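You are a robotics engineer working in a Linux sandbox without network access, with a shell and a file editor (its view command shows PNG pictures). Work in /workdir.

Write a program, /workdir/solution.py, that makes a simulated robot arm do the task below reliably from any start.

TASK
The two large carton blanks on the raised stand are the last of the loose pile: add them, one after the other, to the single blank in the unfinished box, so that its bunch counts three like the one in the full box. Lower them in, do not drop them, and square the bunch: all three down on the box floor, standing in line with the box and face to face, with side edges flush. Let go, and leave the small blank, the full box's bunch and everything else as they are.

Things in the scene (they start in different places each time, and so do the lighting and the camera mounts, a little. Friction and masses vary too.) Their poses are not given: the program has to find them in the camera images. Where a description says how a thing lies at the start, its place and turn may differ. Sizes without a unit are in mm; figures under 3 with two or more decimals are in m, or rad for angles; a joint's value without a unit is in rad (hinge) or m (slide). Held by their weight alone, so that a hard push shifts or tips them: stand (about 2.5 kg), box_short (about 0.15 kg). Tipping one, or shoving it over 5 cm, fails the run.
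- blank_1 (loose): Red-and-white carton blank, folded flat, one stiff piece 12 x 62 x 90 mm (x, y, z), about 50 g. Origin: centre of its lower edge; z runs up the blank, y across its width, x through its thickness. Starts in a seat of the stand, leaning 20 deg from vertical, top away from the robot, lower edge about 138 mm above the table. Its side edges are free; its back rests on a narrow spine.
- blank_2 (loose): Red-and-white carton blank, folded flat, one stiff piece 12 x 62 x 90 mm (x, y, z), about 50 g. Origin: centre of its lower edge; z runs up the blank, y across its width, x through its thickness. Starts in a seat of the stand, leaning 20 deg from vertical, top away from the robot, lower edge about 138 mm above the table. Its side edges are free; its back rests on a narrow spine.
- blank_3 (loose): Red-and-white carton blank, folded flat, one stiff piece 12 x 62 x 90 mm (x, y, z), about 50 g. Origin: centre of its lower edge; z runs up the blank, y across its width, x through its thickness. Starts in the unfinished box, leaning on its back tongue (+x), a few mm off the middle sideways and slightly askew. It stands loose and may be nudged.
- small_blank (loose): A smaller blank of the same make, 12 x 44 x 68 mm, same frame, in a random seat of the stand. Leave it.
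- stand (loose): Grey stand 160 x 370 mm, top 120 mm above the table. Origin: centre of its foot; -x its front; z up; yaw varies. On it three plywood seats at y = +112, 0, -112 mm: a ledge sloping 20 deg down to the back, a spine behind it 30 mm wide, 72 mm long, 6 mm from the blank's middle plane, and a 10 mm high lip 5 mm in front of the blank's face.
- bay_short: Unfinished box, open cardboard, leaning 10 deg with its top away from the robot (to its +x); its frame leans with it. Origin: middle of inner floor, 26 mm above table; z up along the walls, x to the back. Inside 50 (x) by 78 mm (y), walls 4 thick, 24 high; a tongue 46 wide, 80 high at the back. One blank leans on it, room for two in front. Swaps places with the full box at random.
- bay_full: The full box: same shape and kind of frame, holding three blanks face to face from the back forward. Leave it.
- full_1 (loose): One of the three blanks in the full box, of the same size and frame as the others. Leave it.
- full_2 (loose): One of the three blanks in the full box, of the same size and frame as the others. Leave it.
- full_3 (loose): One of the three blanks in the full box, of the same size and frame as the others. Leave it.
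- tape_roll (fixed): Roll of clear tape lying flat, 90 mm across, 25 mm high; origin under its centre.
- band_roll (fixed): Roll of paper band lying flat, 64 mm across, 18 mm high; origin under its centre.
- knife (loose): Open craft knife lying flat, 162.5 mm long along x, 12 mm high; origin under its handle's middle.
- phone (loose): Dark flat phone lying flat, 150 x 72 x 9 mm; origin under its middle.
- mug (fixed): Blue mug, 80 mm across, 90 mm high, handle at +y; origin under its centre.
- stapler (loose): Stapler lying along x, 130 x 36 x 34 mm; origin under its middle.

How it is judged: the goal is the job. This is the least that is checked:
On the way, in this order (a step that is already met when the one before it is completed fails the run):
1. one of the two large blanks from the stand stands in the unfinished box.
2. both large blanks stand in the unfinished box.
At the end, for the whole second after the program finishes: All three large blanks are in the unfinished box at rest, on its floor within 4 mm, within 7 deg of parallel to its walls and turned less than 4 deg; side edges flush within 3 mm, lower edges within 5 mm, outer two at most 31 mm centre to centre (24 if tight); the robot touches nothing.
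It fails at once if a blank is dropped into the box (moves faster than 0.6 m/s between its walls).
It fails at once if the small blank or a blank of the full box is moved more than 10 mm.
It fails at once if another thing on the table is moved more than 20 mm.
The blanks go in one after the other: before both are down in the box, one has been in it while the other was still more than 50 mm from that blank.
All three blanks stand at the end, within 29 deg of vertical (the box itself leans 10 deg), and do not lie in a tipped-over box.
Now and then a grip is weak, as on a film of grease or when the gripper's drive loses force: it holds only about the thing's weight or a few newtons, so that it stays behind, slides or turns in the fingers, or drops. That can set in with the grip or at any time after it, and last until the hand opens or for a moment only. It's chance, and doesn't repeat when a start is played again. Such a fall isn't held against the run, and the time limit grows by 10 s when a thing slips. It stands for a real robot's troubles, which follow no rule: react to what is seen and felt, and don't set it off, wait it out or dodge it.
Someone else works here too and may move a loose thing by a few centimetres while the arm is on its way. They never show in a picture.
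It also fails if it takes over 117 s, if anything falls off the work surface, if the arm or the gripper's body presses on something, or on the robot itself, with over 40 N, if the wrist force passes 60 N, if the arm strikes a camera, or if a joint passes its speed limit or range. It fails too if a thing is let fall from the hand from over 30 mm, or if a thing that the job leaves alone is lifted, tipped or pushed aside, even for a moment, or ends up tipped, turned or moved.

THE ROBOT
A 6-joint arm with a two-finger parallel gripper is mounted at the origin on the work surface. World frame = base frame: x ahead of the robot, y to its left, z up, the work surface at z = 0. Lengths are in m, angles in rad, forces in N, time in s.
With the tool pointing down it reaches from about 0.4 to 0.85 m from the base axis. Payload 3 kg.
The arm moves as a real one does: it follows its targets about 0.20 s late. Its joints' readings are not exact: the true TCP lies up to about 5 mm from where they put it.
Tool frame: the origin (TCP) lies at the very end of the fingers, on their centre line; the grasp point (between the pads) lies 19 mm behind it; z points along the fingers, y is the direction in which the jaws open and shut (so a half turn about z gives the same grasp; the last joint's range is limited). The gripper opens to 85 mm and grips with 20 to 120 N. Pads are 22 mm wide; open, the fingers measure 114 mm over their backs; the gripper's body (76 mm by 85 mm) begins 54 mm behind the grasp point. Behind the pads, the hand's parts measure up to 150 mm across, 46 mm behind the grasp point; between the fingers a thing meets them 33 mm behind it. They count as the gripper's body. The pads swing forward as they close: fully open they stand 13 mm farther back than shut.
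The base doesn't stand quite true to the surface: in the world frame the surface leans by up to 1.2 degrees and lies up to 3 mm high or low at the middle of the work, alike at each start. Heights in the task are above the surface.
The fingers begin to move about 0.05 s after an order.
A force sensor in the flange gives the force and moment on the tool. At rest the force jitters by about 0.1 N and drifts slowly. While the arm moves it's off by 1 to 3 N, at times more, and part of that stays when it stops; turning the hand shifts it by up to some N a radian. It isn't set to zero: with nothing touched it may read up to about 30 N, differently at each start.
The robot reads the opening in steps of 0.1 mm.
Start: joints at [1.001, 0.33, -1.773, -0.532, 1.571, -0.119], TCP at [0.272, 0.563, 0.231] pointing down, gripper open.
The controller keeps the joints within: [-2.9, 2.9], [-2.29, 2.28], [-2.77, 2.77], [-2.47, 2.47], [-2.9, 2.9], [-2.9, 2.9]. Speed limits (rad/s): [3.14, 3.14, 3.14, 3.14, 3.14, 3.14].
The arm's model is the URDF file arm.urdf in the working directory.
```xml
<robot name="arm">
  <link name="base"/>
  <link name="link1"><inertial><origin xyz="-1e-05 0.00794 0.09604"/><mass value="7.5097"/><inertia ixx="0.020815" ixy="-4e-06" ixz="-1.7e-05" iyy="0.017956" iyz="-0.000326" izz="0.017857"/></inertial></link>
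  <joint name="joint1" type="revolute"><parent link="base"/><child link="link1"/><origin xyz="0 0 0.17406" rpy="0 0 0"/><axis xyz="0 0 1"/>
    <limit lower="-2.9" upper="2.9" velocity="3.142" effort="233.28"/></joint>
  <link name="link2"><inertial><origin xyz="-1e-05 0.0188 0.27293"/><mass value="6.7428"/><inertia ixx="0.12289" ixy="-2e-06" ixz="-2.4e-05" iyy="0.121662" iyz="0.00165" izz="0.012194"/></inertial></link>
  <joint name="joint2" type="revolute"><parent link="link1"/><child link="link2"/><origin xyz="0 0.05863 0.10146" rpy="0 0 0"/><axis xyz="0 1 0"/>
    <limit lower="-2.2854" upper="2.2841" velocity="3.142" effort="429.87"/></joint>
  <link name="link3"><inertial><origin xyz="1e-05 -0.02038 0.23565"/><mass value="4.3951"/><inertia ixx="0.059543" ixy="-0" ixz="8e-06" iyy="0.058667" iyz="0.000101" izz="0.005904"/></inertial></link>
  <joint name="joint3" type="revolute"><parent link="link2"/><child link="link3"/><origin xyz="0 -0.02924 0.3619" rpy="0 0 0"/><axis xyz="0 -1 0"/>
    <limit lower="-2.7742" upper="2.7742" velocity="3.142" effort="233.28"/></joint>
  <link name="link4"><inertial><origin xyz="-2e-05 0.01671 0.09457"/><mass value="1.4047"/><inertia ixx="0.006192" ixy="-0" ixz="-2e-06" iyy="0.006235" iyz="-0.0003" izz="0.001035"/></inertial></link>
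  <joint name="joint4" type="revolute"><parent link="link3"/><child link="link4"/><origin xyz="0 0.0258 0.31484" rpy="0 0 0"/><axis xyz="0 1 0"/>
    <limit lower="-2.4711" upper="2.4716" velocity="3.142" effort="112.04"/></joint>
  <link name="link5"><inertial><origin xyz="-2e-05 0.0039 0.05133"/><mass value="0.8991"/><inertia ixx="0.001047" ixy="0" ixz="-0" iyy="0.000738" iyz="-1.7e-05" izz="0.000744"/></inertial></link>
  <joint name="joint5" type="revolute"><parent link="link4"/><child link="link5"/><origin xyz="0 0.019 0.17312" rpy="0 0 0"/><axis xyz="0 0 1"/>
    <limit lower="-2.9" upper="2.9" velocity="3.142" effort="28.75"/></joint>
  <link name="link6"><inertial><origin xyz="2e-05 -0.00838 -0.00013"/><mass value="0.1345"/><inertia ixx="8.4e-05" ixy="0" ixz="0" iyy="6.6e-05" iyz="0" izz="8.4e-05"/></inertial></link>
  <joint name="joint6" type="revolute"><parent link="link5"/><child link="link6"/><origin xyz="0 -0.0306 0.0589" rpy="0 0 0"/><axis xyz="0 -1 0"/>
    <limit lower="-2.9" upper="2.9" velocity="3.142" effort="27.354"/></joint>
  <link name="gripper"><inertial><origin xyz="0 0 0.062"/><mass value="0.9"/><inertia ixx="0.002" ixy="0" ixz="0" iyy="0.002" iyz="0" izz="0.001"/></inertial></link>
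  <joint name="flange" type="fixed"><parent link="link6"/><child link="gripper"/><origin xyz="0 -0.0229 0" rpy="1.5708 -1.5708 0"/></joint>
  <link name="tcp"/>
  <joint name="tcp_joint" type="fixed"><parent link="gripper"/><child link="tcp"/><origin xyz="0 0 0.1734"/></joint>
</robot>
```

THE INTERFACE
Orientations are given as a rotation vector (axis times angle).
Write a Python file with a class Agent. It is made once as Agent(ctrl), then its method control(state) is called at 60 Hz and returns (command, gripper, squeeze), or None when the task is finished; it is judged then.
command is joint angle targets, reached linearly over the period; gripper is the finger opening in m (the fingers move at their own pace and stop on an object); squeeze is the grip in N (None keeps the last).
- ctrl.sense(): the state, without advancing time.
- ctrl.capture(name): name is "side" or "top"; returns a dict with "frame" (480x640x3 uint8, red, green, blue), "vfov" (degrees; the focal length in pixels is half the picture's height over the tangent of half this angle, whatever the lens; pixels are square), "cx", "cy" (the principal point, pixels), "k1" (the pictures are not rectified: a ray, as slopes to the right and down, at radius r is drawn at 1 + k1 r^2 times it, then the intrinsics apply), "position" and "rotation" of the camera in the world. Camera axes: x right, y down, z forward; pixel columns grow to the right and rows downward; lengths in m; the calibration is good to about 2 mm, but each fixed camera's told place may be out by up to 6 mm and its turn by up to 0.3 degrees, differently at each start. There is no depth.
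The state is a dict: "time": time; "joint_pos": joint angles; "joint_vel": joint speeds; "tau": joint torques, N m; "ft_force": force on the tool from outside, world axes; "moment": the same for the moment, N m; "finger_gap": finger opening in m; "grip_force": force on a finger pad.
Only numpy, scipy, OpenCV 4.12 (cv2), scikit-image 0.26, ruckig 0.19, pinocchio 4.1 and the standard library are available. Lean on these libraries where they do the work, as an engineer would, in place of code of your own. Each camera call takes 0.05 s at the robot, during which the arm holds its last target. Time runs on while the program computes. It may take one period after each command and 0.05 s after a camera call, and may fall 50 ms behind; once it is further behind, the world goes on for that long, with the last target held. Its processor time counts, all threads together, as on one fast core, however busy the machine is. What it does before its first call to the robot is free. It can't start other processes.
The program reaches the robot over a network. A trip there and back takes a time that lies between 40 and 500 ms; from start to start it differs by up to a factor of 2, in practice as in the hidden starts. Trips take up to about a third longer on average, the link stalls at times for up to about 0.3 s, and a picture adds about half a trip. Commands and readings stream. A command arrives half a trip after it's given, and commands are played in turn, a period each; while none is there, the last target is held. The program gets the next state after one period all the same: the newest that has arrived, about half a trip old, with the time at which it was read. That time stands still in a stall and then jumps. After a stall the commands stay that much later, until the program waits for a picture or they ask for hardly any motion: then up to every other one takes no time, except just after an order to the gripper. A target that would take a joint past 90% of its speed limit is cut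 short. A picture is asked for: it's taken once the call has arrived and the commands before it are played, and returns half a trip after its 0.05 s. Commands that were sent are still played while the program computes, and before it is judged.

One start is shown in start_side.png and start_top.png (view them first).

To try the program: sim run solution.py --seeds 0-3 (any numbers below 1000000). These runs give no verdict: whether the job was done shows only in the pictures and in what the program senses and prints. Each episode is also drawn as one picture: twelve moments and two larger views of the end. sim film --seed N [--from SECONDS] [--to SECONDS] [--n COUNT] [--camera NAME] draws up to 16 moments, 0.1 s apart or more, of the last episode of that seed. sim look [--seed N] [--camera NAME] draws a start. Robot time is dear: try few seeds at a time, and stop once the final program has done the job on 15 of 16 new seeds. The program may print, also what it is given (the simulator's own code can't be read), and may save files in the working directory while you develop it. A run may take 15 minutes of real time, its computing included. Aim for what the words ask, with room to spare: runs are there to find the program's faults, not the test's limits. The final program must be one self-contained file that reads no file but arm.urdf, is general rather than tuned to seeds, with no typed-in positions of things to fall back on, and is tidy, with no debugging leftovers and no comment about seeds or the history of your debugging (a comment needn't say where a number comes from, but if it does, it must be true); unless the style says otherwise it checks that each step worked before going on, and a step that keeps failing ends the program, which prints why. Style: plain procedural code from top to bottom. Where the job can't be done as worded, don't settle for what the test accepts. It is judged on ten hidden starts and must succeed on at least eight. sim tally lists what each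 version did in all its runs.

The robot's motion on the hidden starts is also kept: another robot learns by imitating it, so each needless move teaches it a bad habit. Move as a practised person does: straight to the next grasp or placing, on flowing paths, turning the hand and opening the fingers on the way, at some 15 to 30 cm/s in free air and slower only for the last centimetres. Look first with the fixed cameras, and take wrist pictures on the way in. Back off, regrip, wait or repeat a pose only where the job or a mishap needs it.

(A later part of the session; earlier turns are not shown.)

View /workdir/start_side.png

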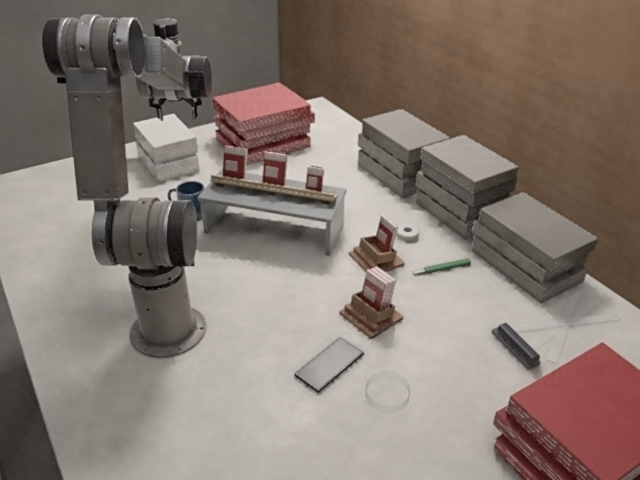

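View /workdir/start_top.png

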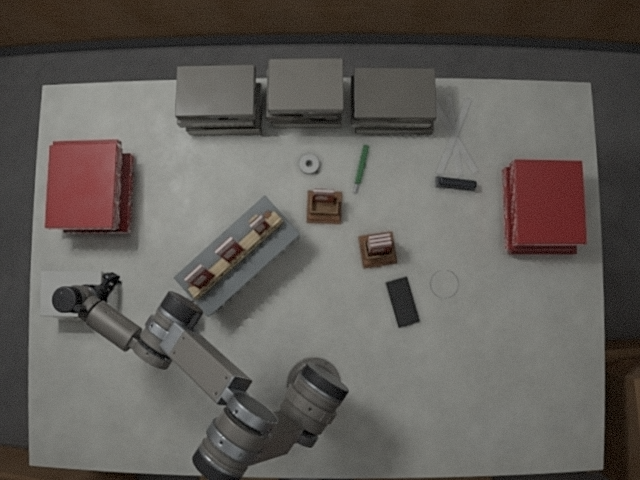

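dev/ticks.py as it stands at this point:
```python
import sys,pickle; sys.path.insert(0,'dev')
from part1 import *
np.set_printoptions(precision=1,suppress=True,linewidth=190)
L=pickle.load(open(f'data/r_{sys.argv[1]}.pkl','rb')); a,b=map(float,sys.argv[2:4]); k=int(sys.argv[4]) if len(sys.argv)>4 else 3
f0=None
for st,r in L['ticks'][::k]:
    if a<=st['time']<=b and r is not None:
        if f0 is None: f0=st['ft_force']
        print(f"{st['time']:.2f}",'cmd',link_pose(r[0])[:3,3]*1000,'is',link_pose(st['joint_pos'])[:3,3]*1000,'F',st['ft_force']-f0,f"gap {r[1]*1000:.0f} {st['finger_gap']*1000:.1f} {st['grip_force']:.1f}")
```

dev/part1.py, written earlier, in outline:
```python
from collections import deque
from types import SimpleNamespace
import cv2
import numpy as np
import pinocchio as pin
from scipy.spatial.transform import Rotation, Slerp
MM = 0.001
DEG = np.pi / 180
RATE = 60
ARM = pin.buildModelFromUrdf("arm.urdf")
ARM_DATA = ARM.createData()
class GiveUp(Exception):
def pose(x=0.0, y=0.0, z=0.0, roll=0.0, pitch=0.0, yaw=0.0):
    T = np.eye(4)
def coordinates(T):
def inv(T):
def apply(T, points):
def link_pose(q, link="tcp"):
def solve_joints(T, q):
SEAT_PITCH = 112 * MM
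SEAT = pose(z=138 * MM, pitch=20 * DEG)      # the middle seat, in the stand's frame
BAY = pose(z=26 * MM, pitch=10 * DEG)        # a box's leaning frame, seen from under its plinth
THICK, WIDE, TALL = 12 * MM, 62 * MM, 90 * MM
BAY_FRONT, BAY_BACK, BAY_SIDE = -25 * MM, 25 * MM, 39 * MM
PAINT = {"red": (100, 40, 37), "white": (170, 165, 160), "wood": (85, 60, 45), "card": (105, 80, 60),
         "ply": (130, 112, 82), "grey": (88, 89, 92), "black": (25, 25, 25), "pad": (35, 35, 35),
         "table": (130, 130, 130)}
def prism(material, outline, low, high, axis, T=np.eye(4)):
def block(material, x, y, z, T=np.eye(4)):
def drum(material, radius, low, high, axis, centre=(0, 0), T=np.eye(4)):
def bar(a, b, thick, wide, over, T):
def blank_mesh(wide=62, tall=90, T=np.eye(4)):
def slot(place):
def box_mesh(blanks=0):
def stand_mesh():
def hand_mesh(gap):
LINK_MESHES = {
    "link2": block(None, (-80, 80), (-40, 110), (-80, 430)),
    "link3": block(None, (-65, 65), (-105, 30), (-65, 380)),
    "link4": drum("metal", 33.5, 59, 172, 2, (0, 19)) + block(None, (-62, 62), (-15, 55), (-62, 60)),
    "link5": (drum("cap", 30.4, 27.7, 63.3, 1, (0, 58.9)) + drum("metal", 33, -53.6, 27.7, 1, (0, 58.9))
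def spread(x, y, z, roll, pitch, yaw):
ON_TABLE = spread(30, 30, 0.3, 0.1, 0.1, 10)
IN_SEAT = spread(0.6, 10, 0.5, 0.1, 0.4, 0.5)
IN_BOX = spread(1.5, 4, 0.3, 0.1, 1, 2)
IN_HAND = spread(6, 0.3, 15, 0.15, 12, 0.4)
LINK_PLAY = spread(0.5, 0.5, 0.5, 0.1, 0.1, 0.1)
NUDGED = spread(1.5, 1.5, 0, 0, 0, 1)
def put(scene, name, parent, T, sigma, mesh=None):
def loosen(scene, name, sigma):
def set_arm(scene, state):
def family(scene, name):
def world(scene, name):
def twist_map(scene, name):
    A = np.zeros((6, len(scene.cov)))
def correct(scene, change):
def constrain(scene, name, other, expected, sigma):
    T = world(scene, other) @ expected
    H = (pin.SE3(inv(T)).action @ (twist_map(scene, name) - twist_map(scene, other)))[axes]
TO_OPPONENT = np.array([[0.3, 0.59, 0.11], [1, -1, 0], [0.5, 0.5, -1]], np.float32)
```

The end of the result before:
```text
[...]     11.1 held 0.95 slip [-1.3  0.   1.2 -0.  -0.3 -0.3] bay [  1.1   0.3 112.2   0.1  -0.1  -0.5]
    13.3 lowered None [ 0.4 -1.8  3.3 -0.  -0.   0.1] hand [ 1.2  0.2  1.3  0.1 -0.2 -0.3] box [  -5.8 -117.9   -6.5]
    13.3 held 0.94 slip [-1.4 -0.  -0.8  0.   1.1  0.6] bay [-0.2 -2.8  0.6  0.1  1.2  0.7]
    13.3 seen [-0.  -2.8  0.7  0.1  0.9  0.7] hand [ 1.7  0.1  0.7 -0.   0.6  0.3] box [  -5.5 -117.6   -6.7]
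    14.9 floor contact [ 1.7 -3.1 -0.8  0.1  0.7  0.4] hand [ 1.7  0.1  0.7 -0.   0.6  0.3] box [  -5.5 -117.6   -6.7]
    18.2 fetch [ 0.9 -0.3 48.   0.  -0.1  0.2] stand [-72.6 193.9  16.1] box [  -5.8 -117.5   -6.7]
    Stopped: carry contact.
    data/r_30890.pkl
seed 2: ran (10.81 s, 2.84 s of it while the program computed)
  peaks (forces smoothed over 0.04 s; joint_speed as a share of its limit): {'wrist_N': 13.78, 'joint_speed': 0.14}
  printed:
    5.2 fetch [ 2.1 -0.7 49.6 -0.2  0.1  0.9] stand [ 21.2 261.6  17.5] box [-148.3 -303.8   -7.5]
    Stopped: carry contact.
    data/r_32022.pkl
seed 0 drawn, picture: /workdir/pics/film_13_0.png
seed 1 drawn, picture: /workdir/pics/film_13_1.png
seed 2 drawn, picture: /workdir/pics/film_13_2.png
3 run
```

```bash
cd /workdir; python3 dev/ticks.py 32713 13.5 16.3 4;echo; python3 dev/ticks.py 32713 25.2 28 4; echo; python3 dev/ticks.py 30890 19.8 22 5; echo; python3 dev/ticks.py 32022 7.3 9 5;  python3 dev/ov.py 32713 held,end
```

View /tmp/ov.png

```text
13.86 cmd [533.7 -16.8  76.6] is [533.7 -16.9  76.6] F [0. 0. 0.] gap 45 61.5 32.8
13.93 cmd [533.8 -16.8  76.5] is [533.7 -16.9  76.6] F [0.2 0.6 0.4] gap 45 61.5 32.8
14.02 cmd [534.4 -16.9  76.5] is [533.7 -16.8  76.6] F [0.2 0.3 0.3] gap 45 61.5 32.8
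14.07 cmd [535.5 -16.9  76.4] is [533.7 -16.8  76.6] F [ 0.2  0.3 -0. ] gap 45 61.5 32.8
14.15 cmd [536.8 -17.   76.2] is [533.7 -16.8  76.6] F [-0.1  0.6  0.2] gap 45 61.5 32.8
14.21 cmd [538.1 -17.   76.1] is [533.7 -16.8  76.6] F [0.1 0.3 0.4] gap 45 61.5 32.8
14.28 cmd [539.2 -17.1  75.9] is [533.7 -16.8  76.5] F [0.  0.4 0.3] gap 45 61.5 32.8
14.34 cmd [539.7 -17.1  75.7] is [533.6 -16.8  76.4] F [-0.1  0.2  0.3] gap 45 61.5 32.8
14.40 cmd [533.6 -16.8  76.4] is [533.7 -16.8  76.3] F [ 0.1 -0.6  4.6] gap 85 61.5 33.3
14.47 cmd [533.6 -16.8  76.4] is [534.  -16.9  76.2] F [-1.9 -2.2 16.7] gap 85 61.5 34.4
14.54 cmd [533.6 -16.8  76.4] is [534.3 -17.   76. ] F [-4.5 -3.5 29.3] gap 85 61.5 35.5
14.61 cmd [533.6 -16.8  76.4] is [535.1 -16.7  75.9] F [-2.6 -4.4 26.4] gap 85 61.5 35.5
14.68 cmd [533.6 -16.8  76.4] is [536.1 -16.5  75.7] F [-2.3 -2.9 25.4] gap 85 61.5 35.5
14.75 cmd [533.6 -16.8  76.4] is [536.1 -16.3  75.4] F [-0.3  0.4  0.8] gap 85 67.3 0.0
14.81 cmd [533.6 -16.8  76.4] is [536.1 -16.3  75.4] F [0.5 0.8 0.5] gap 85 75.2 0.0
14.86 cmd [533.6 -16.8  76.4] is [536.1 -16.3  75.4] F [0.2 0.4 0.6] gap 85 81.8 0.0
14.94 cmd [533.6 -16.8  76.4] is [535.4 -16.1  74.9] F [0.1 0.4 0.4] gap 85 85.0 0.0
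14.99 cmd [533.6 -16.8  76.4] is [534.5 -16.   74.4] F [-0.   0.8  0.5] gap 85 85.0 0.0
15.07 cmd [533.6 -16.8  76.6] is [534.  -15.9  74.7] F [-0.1  0.5  0.7] gap 85 85.0 0.0
15.14 cmd [533.6 -16.8  77.7] is [533.9 -15.9  75.3] F [-0.6  0.6  0.6] gap 85 85.0 0.0
15.21 cmd [533.7 -16.9  80.8] is [533.8 -15.9  75.6] F [-0.2  0.   0.9] gap 85 85.0 0.0
15.27 cmd [533.7 -16.9  86.4] is [533.8 -15.9  75.9] F [0.1 0.1 0.8] gap 85 85.0 0.0
15.34 cmd [533.8 -17.   94.2] is [533.8 -15.9  76.1] F [0.  0.2 0.4] gap 85 85.0 0.0
15.42 cmd [533.9 -17.  103.2] is [533.7 -15.9  76.3] F [-0.5  0.   0.4] gap 85 85.0 0.0
15.47 cmd [534.3 -16.1 112.5] is [533.7 -15.8  76.5] F [-0.1  0.   0. ] gap 85 85.0 0.0
15.54 cmd [535.8 -12.6 122.1] is [533.5 -15.8  77.4] F [ 0.1 -0.2 -0.1] gap 85 85.0 0.0
15.60 cmd [538.7  -5.4 132. ] is [533.1 -15.7  79. ] F [ 0.7 -0.1  0. ] gap 85 85.0 0.0
15.68 cmd [543.    5.5 142.2] is [532.2 -15.6  82.7] F [ 1.1  0.7 -0.2] gap 85 85.0 0.0
15.72 cmd [548.3  18.8 152.6] is [531.2 -15.4  86.1] F [ 1.3  0.6 -0.2] gap 85 85.0 0.0
15.80 cmd [553.9  33.1 163. ] is [530.  -15.2  92.8] F [-0.   0.9 -0.8] gap 85 85.0 0.0
15.88 cmd [559.6  47.4 173.5] is [530.5 -15.3 101.8] F [ 0.3  1.  -0.2] gap 85 85.0 0.0
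15.94 cmd [565.2  61.8 184. ] is [531.7 -14.6 110.6] F [ 0.4 -0.  -0.1] gap 85 85.0 0.0
16.01 cmd [570.9  76.2 194.5] is [533.7 -10.9 119.4] F [-0.4  0.4  1.1] gap 85 85.0 0.0
16.07 cmd [576.5  90.5 204.9] is [536.5  -4.7 127.8] F [ 0.6 -0.2  0.2] gap 85 85.0 0.0
16.12 cmd [582.2 104.9 215.4] is [539.2   1.7 134.4] F [ 0.1  0.3 -0.7] gap 85 85.0 0.0
16.18 cmd [587.9 119.2 225.9] is [543.2  11.  142.5] F [ 0.1 -0.2  0.4] gap 85 85.0 0.0
16.27 cmd [593.3 133.7 236.1] is [549.6  26.5 154.8] F [ 0.7  0.6 -0.2] gap 85 85.0 0.0

25.21 cmd [519.7 -12.4  78.4] is [523.2 -15.5  98.4] F [0. 0. 0.] gap 45 61.5 32.7
26.18 cmd [519.7 -13.9  78.8] is [519.9 -12.6  78.7] F [ 0.6 -2.2  4.5] gap 85 61.5 33.0
26.25 cmd [519.7 -13.9  78.8] is [519.9 -12.5  78.7] F [ 0.7 -2.1  4.8] gap 85 61.5 33.1
26.29 cmd [519.7 -13.9  78.8] is [519.9 -12.5  78.7] F [ 0.6 -2.2  4.5] gap 85 61.5 33.1
26.38 cmd [519.7 -13.9  78.8] is [519.9 -12.5  78.7] F [-0.  -2.6  5.2] gap 85 61.5 33.2
26.45 cmd [519.7 -13.9  78.8] is [519.9 -12.5  78.7] F [ 0.3 -2.6  5.5] gap 85 61.5 33.2
26.51 cmd [519.7 -13.9  78.8] is [519.6 -12.4  78.5] F [-0.3 -0.3  0.3] gap 85 68.4 0.0
26.57 cmd [519.7 -13.9  78.8] is [519.5 -12.4  78.4] F [-0.3 -0.3  0.3] gap 85 76.3 0.0
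26.65 cmd [519.7 -13.9  78.8] is [519.5 -12.4  78.4] F [-0.1 -0.4  0.2] gap 85 84.8 0.0
26.69 cmd [519.7 -13.9  78.8] is [519.5 -12.4  78.4] F [-0.1 -0.1  0.3] gap 85 85.0 0.0
26.77 cmd [519.8 -13.9  78.7] is [519.5 -12.4  78.4] F [ 0.  -0.4  0. ] gap 85 85.0 0.0
26.85 cmd [520.5 -14.1  78.5] is [519.5 -12.4  78.4] F [-0.5 -0.1  0.3] gap 85 85.0 0.0
26.92 cmd [522.6 -14.5  78. ] is [519.5 -12.4  78.4] F [-0.1 -0.3  0.2] gap 85 85.0 0.0
26.92 cmd [525.6 -15.2  77.2] is [519.5 -12.4  78.4] F [-0.1 -0.3  0.2] gap 85 85.0 0.0
26.92 cmd [528.8 -15.8  76.3] is [519.5 -12.4  78.4] F [-0.1 -0.3  0.2] gap 85 85.0 0.0
26.92 cmd [531.9 -16.5  75.4] is [519.5 -12.4  78.4] F [-0.1 -0.3  0.2] gap 85 85.0 0.0
27.18 cmd [535.1 -17.1  74.6] is [519.5 -12.4  78.4] F [-0.1 -0.4  0.1] gap 85 85.0 0.0
27.25 cmd [538.2 -17.8  73.7] is [519.5 -12.4  78.4] F [ 0.1 -0.5 -0. ] gap 85 85.0 0.0
27.31 cmd [541.4 -18.4  72.9] is [519.5 -12.4  78.4] F [-0.2 -0.4  0.2] gap 85 85.0 0.0
27.38 cmd [544.1 -19.   72.1] is [519.5 -12.8  78.4] F [ 0.  -0.2  0.2] gap 85 85.0 0.0
27.45 cmd [545.6 -19.3  71.7] is [519.5 -13.2  78.4] F [ 0.1 -0.   0.6] gap 85 85.0 0.0
27.51 cmd [545.9 -19.4  71.6] is [519.6 -13.5  77.7] F [-0.3  0.9  0.1] gap 85 85.0 0.0
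27.58 cmd [545.9 -19.4  71.6] is [522.3 -14.2  77.3] F [-0.3  0.6 -0.1] gap 85 85.0 0.0
27.65 cmd [545.9 -19.4  71.6] is [525.3 -14.9  76.6] F [-0.6  0.1 -0.4] gap 85 85.0 0.0
27.70 cmd [545.9 -19.4  71.6] is [527.7 -15.5  76.2] F [-0.2  0.2 -0.4] gap 45 85.0 0.0
27.78 cmd [545.9 -19.4  71.6] is [531.8 -16.3  75.2] F [-0.9  0.6  0.4] gap 45 85.0 0.0
27.85 cmd [545.9 -19.4  71.6] is [535.  -17.   74.4] F [-1.3  0.4  0.3] gap 45 85.0 0.0
27.92 cmd [545.9 -19.4  71.6] is [538.2 -17.6  73.6] F [-0.2 -0.1 -0.3] gap 45 85.0 0.0
27.98 cmd [545.9 -19.4  71.6] is [540.7 -18.1  73. ] F [-1.1 -0.2 -0.6] gap 45 85.0 0.0

19.82 cmd [489.6 199.8 190.8] is [497.4 201.7 227. ] F [0. 0. 0.] gap 85 85.0 0.0
19.91 cmd [489.6 199.8 190.6] is [495.8 201.3 217.8] F [0.1 1.4 0.1] gap 85 85.0 0.0
19.99 cmd [489.6 199.8 190.6] is [494.4 200.9 209.4] F [-0.7  0.3 -0.6] gap 85 85.0 0.0
20.07 cmd [489.6 199.8 190.6] is [493.1 200.6 203. ] F [-1.4  0.5 -0.4] gap 45 85.0 0.0
20.15 cmd [489.6 199.8 190.6] is [491.7 200.3 197.6] F [-0.7  0.7 -0.5] gap 45 85.0 0.0
20.23 cmd [489.6 199.8 190.6] is [490.9 200.1 194.2] F [-0.7  1.2 -0.9] gap 45 85.0 0.0
20.32 cmd [489.6 199.8 190.6] is [490.3 199.9 192.3] F [-0.3  0.9 -0.8] gap 45 85.0 0.0
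20.41 cmd [489.6 199.8 190.6] is [490.1 199.9 191.5] F [-0.1  1.2 -0.6] gap 45 79.4 0.0
20.47 cmd [489.6 199.8 190.6] is [489.9 199.8 191.2] F [ 0.   0.6 -0.7] gap 45 71.6 0.0
20.57 cmd [489.6 199.8 190.6] is [490.  199.9 191.1] F [-6.  -2.8  8.1] gap 45 61.4 32.9
20.64 cmd [489.6 199.8 190.6] is [490.  199.9 191.1] F [-6.1 -3.   9.2] gap 45 61.5 33.0
20.73 cmd [490.  199.9 191.1] is [490.  199.9 191.1] F [-6.2 -3.3  9.7] gap 45 61.5 33.0
20.82 cmd [490.  199.9 191.1] is [490.  199.9 191.1] F [-6.2 -3.1  9.6] gap 45 61.5 33.0
20.91 cmd [490.  199.9 191.1] is [490.  199.9 191.1] F [-6.3 -3.4  9.4] gap 45 61.5 33.0
21.44 cmd [490.  199.9 191.1] is [490.  199.9 191.1] F [-6.5 -3.2  9.4] gap 45 61.5 33.0
21.52 cmd [490.  199.9 191.1] is [490.1 199.9 191.2] F [-6.1 -3.3  9.6] gap 45 61.5 33.0
21.61 cmd [490.  199.9 191.1] is [490.  199.9 191.1] F [-6.4 -3.4  9.9] gap 45 61.5 33.0

7.35 cmd [583.6 264.6 188.7] is [589.1 264.9 218.9] F [0. 0. 0.] gap 85 85.0 0.0
7.42 cmd [583.6 264.6 188.5] is [588.2 264.5 210.7] F [ 0.2 -1.8 -0.6] gap 85 85.0 0.0
7.52 cmd [583.6 264.6 188.5] is [587.  264.1 202.1] F [ 1.2 -1.2 -0.5] gap 85 85.0 0.0
7.60 cmd [583.6 264.6 188.5] is [585.9 263.7 196.3] F [ 0.8 -1.   0.2] gap 45 85.0 0.0
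7.67 cmd [583.6 264.6 188.5] is [585.3 263.5 192.8] F [ 0.9 -1.5 -0.7] gap 45 85.0 0.0
7.78 cmd [583.6 264.6 188.5] is [584.8 263.3 190.4] F [ 0.4 -0.1 -0.4] gap 45 85.0 0.0
7.86 cmd [583.6 264.6 188.5] is [584.6 263.2 189.5] F [ 0. -1. -0.] gap 45 83.6 0.0
7.92 cmd [583.6 264.6 188.5] is [584.5 263.2 189.1] F [ 0.4 -1.2 -0. ] gap 45 76.1 0.0
8.02 cmd [583.6 264.6 188.5] is [584.4 263.2 188.8] F [ 0.5 -1.8  2.8] gap 45 62.3 2.6
8.11 cmd [583.6 264.6 188.5] is [584.7 263.3 189.1] F [-6.5 -4.3 11.8] gap 45 61.6 32.7
8.18 cmd [584.7 263.3 189.1] is [584.7 263.3 189.1] F [-6.3 -4.7 11.7] gap 45 61.6 32.7
8.27 cmd [584.7 263.3 189.1] is [584.6 263.3 189. ] F [ 0.  -0.3  0.8] gap 45 61.6 34.0
8.34 cmd [584.7 263.3 189.1] is [584.6 263.3 189. ] F [-0.1 -0.7 -0. ] gap 45 61.9 3.7
8.82 cmd [584.7 263.3 189.1] is [584.6 263.3 189. ] F [ 0.5 -0.8  0.1] gap 45 61.9 2.4
8.89 cmd [584.7 263.3 189.1] is [584.6 263.3 189. ] F [ 0.1 -0.6  0.2] gap 45 61.9 2.4
8.98 cmd [584.7 263.3 189.1] is [584.6 263.3 189. ] F [ 0.3 -0.8  0.1] gap 45 61.9 2.4
```

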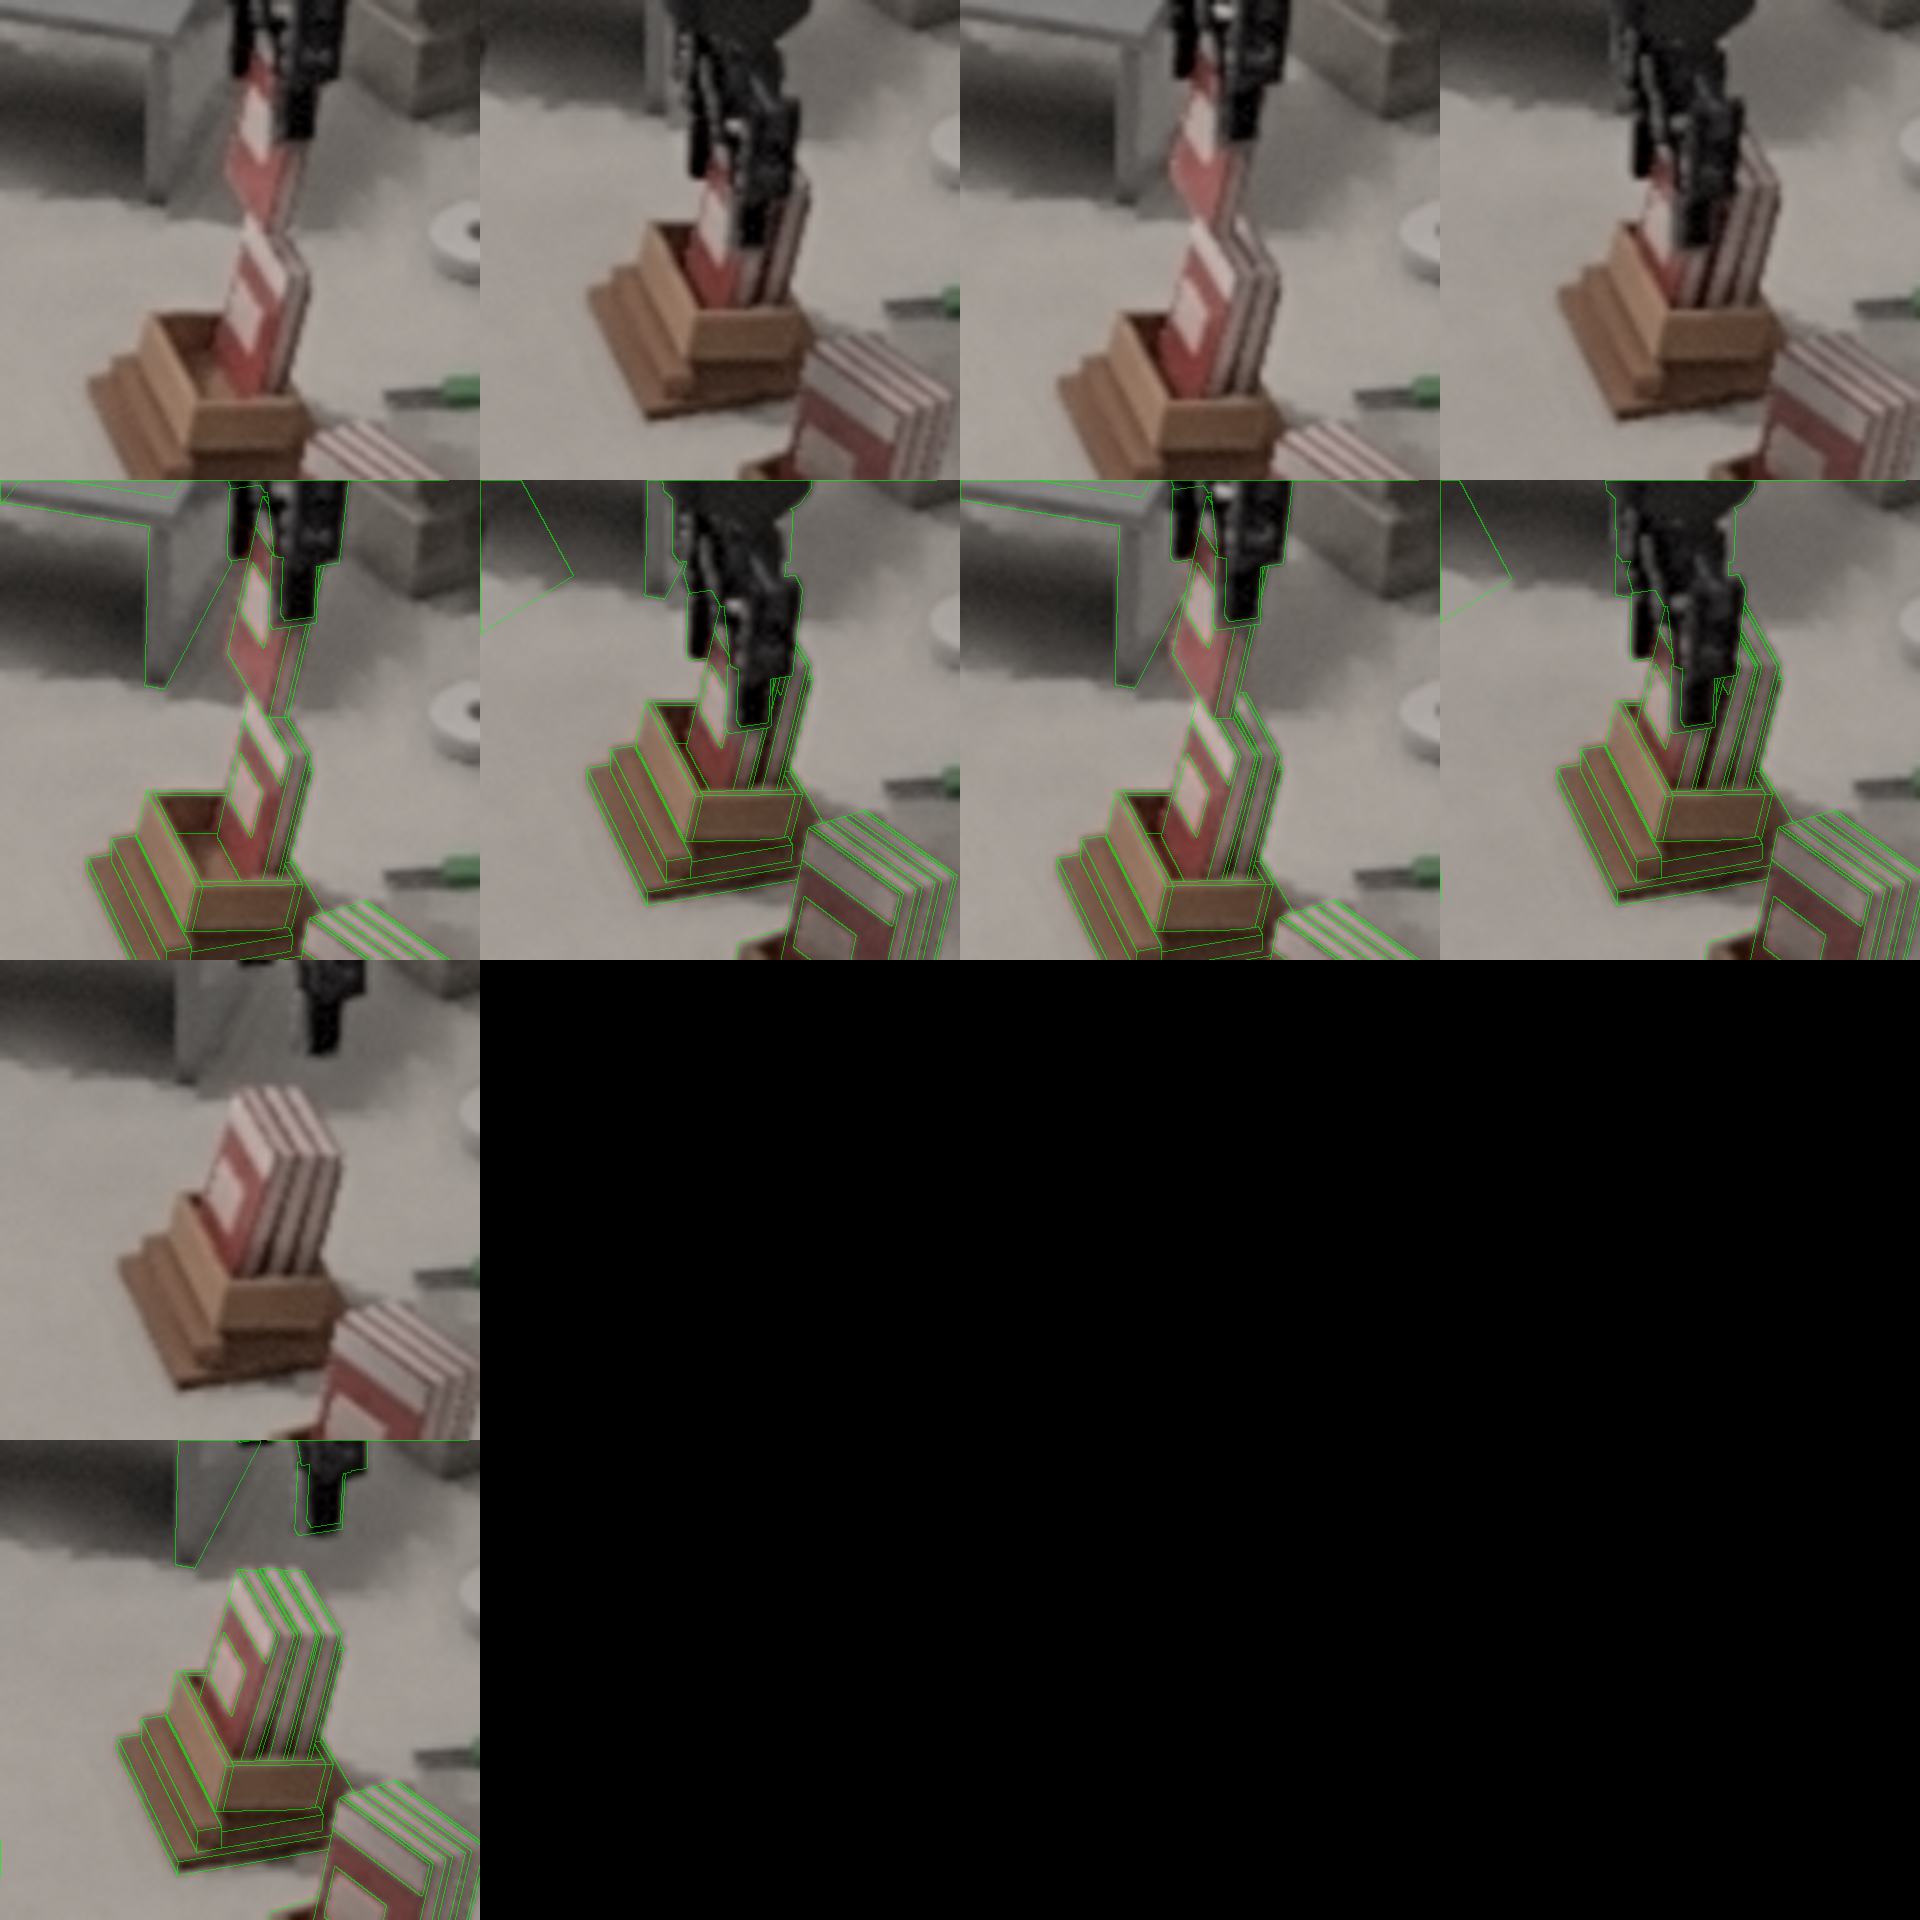

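```bash
cd /workdir; cat > dev/track.py <<'E'
import sys,pickle; sys.path.insert(0,'dev')
from part1 import *
L=pickle.load(open(f'data/r_{sys.argv[1]}.pkl','rb')); a,b=map(float,sys.argv[2:4])
T=[(s,r) for s,r in L['ticks'] if r is not None and a<=s['time']<=b]
t=np.array([s['time'] for s,r in T]); q=np.array([s['joint_pos'] for s,r in T]); c=np.array([r[0] for s,r in T])
tc=np.arange(len(t))/60; tc=tc+np.median(t-tc); t,i=np.unique(t,return_index=True); q=q[i]
best=None
from scipy.signal import lfilter
for tau in (0.001,.03,.05,.08,.1,.13,.16):
  al=1-np.exp(-1/60/tau); cf=lfilter([al],[1,al-1],c-c[0],axis=0)+c[0]
  for d in np.arange(.2,.8,.004):
    p=np.array([np.interp(t-d,tc,k) for k in cf.T]).T; e=np.abs(q-p).mean()
    if best is None or e<best[0]: best=e,tau,d,p
print(best[:3]); p=best[3]
im=np.full((1200,1500,3),255,np.uint8); X=(t-t[0])/(t[-1]-t[0])*1499
v=np.gradient(p,t,axis=0); E=np.array([link_pose(x)[:3,3]-link_pose(y)[:3,3] for x,y in zip(q,p)])
def line(y,y0,col): cv2.polylines(im,[np.c_[X,y0-y].astype(np.int32)],False,col,1,cv2.LINE_AA)
for j in range(6):
    y0=75+150*j; line(0*X,y0,(200,200,200)); line((q-p)[:,j]*1e4,y0,(0,0,255)); line(v[:,j]*150,y0,(255,0,0))
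line(0*X,1050,(200,200,200))
for k,col in enumerate(((0,0,255),(0,160,0),(255,0,0))): line(E[:,k]*25000,1050,col)
cv2.imwrite('/tmp/tr.png',im); print(np.abs(q-p).max(0),np.abs(E).max(0))
E
python3 dev/track.py 32713 13.8 17.8
```

View /tmp/tr.png

```bash
cd /workdir; python3 - <<'E'
import sys,pickle; sys.path.insert(0,'dev')
from part1 import *
np.set_printoptions(precision=1,suppress=True,linewidth=190)
L=pickle.load(open('data/r_32713.pkl','rb'))
T=[(s,r) for s,r in L['ticks'] if r is not None and 14.9<=s['time']<=16.2]
q0=T[0][1][0]
for s,r in T[::3]: print(f"{s['time']:.2f}",(r[0]-q0)*1000,(s['joint_pos']-q0)*1000,s['tau'])
for n,d,s in L['shots'][2:]:
    r=[r for x,r in L['ticks'] if x['time']<s['time'] and r is not None][-1]
    print(n,round(s['time'],2),(s['joint_pos']-r[0])*1000,s['joint_vel']*1000,(link_pose(s['joint_pos'])-link_pose(r[0]))[:3,3]*1000)
E
```

```text
(np.float64(0.004384295262394544), 0.16, np.float64(0.36800000000000016))
[0.01148208 0.01725381 0.01598674 0.02597848 0.00626834 0.00575407] [0.00401209 0.00637587 0.00549554]
```

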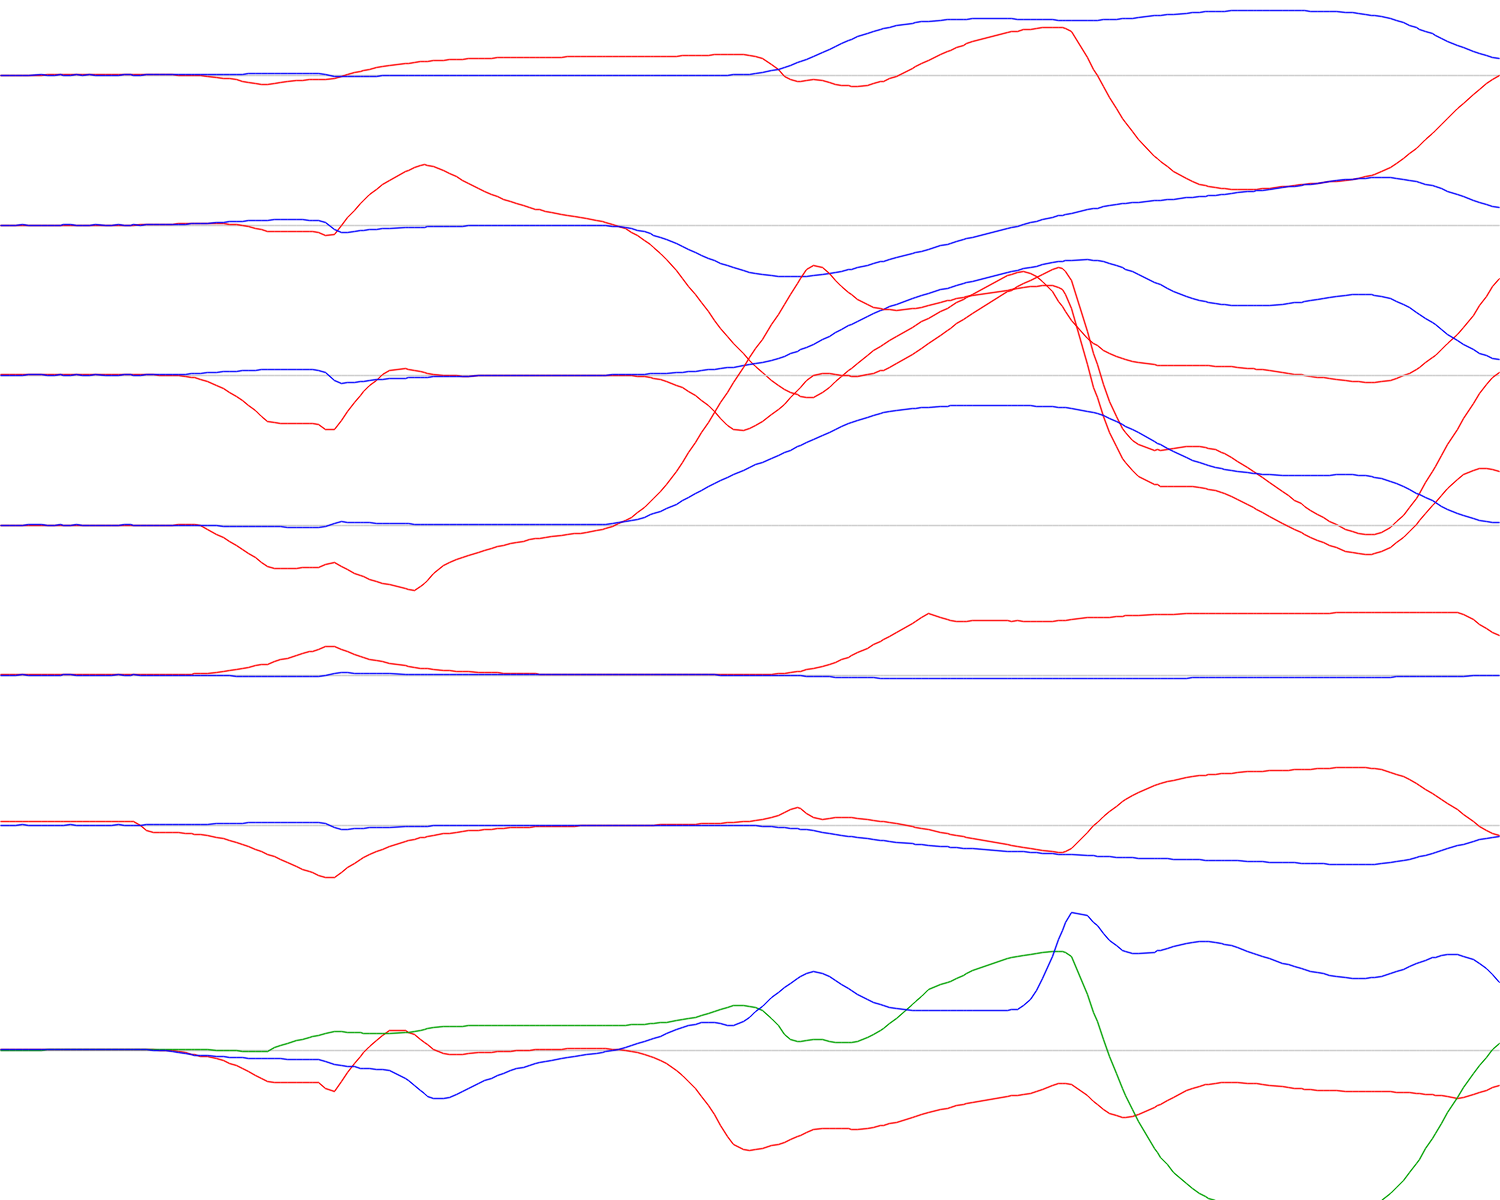

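```text
14.92 [0. 0. 0. 0. 0. 0.] [ 1.9  8.3  3.9 -7.6  0.   0. ] [  8.6 -62.6  -1.8   2.8   0.9  -0.1]
14.96 [0. 0. 0. 0. 0. 0.] [ 1.9  8.3  2.8 -7.1 -0.   0. ] [  7.6 -69.1  -2.    2.9   0.9  -0.2]
14.99 [0. 0. 0. 0. 0. 0.] [ 1.9  7.7  2.1 -5.6  0.   0. ] [  6.8 -65.7  -1.3   1.7   0.9  -0.3]
15.05 [-0.  -0.3  0.   0.3 -0.  -0. ] [ 1.9  6.1  1.3 -4.   0.   0. ] [  5.5 -64.7  -1.5   2.    0.9  -0.3]
15.11 [-0.  -1.8  0.2  2.  -0.  -0. ] [ 1.9  4.6  0.9 -3.1  0.   0. ] [  4.  -64.3  -1.7   2.1   1.   -0.3]
15.16 [-0.  -6.   0.7  6.7 -0.  -0. ] [ 1.9  3.5  0.6 -2.5  0.   0. ] [  2.8 -64.2  -1.7   2.1   1.   -0.3]
15.21 [ -0.1 -14.1   1.7  15.8  -0.   -0.1] [ 1.9  2.6  0.5 -1.9  0.   0. ] [  1.6 -64.1  -1.6   2.1   1.   -0.4]
15.26 [ -0.2 -26.7   3.4  30.   -0.   -0.2] [ 1.9  1.9  0.3 -1.5 -0.   0. ] [  0.4 -64.1  -1.7   2.1   1.   -0.4]
15.30 [ -0.3 -43.2   5.9  49.1  -0.   -0.3] [ 1.9  1.5  0.2 -1.3 -0.   0. ] [ -0.7 -64.1  -1.7   2.    0.9  -0.4]
15.36 [ -0.4 -62.5   9.3  71.8  -0.   -0.4] [ 1.9  1.   0.2 -1.   0.   0. ] [ -2.1 -64.2  -1.6   2.    0.9  -0.4]
15.42 [ -0.3 -83.2  13.6  96.8  -0.   -0.6] [ 1.9  0.6  0.1 -0.6 -0.   0. ] [ -3.6 -64.8  -1.6   2.1   1.   -0.4]
15.46 [   0.9 -103.7   19.4  123.5   -0.1   -1.1] [1.9 0.  0.1 0.  0.  0. ] [ -4.6 -65.6  -1.3   2.3   1.   -0.4]
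15.51 [   4.5 -123.5   27.8  152.4   -0.4   -2.2] [ 1.9 -1.6  0.1  1.8  0.  -0. ] [ -5.9 -67.1  -0.2   2.6   0.9  -0.4]
15.56 [  11.8 -142.    39.7  184.3   -0.9   -4.5] [ 1.9 -4.9  0.1  5.6 -0.  -0. ] [ -7.3 -68.9   2.2   2.9   1.   -0.4]
15.60 [  23.6 -158.7   56.1  219.8   -1.8   -8.1] [ 1.9 -9.6  0.1 11.   0.   0. ] [ -8.5 -70.    5.8   3.2   1.   -0.4]
15.66 [  39.4 -173.1   76.9  258.4   -2.9  -13. ] [  1.8 -19.7   0.1  22.6   0.   -0. ] [-10.3 -71.   13.9   3.6   1.   -0.5]
15.69 [  58.3 -185.1  101.8  299.3   -4.2  -19.1] [  1.9 -27.5   0.1  31.6   0.   -0. ] [-11.4 -70.9  20.6   3.7   1.   -0.5]
15.74 [  78.7 -194.7  129.6  341.3   -5.6  -26.1] [  1.9 -41.5   0.1  47.9   0.   -0. ] [-11.4 -70.1  31.1   3.8   1.   -0.5]
15.80 [  99.5 -202.3  159.4  383.3   -6.9  -33.7] [  1.9 -60.6   1.9  70.8   0.   -0. ] [ -8.  -69.7  32.8   3.7   0.9  -0.6]
15.85 [ 119.9 -208.1  190.6  424.8   -8.3  -41.6] [  1.9 -78.4   6.3  93.3   0.   -0. ] [  1.3 -68.   32.9   4.1   0.9  -0.9]
15.91 [ 140.1 -212.1  223.   466.    -9.5  -49.8] [  1.9 -99.8  14.1 122.9  -0.   -0. ] [ 18.2 -66.6  33.9   4.4   0.8  -1.3]
15.95 [ 159.9 -214.5  256.8  506.7  -10.8  -58.4] [   4.3 -114.9   21.8  146.5   -0.    -0.5] [ 18.7 -65.4  34.5   4.4   0.6  -1.5]
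16.01 [ 179.3 -215.1  291.8  547.   -12.   -67.3] [  11.2 -134.2   34.9  180.5   -0.    -3.7] [ 18.  -62.9  34.7   4.    0.3  -1.3]
16.06 [ 198.4 -214.2  328.1  587.1  -13.1  -76.5] [  19.8 -148.7   48.1  210.    -0.    -6.4] [ 19.  -63.6  36.6   4.7   0.   -1.4]
16.08 [ 217.2 -211.7  365.7  626.8  -14.3  -86.1] [  25.3 -155.4   56.1  225.9   -0.    -8.3] [ 19.1 -63.5  37.1   4.8  -0.2  -1.4]
16.14 [ 235.6 -207.6  404.6  666.3  -15.4  -96.1] [  41.  -169.8   78.2  266.    -0.   -13.6] [ 19.  -62.9  38.    4.8  -0.6  -1.4]
16.18 [ 253.7 -202.1  444.9  705.7  -16.5 -106.4] [  54.3 -179.    96.8  296.7   -0.   -18.1] [ 18.6 -62.4  38.5   4.8  -1.   -1.4]
side 5.07 [ 0.4 -0.6 -0.1  1.7  0.5 -0.3] [-1.7  3.7  1.3  0.1 -1.9  1.3] [-0.6  0.  -0. ]
top 5.51 [ 0.  -0.  -0.   1.7  0.1 -0. ] [-0.6  1.1  0.  -1.  -0.9  0.1] [-0.4 -0.2 -0.3]
side 11.21 [ 1.1 -1.4  1.6  2.2 -1.5 -0. ] [ -8.    7.9 -11.  -14.8   8.    0.4] [0.3 0.2 1. ]
side 13.53 [-1.2 -0.2  0.1  0.2  0.   0.4] [ 8.9  2.5 -1.2 -2.3 -0.3  0.2] [ 0.  -0.6  0.1]
side 18.21 [-0.7 -1.  -0.8  4.1  0.6  0.4] [ 4.8  6.2  3.9  0.  -3.  -1.8] [-1.  -0.9 -0.5]
side 23.36 [ 1.2 -1.1  1.5  1.9 -1.3 -0.9] [ -9.5   6.1  -9.9 -13.8   6.8   4.2] [0.3 0.3 0.8]
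side 25.73 [-2.9 -0.9  0.3  1.2  0.  -1.9] [ 16.8   9.   -3.4 -13.   -0.6   0.3] [ 0.  -1.5  0.3]
side 30.91 [-0.   1.5 -0.5 -1.1 -0.1 -0.3] [  0.  -11.6   4.4  12.    1.   -0.3] [-0.1 -0.  -0.8]
```

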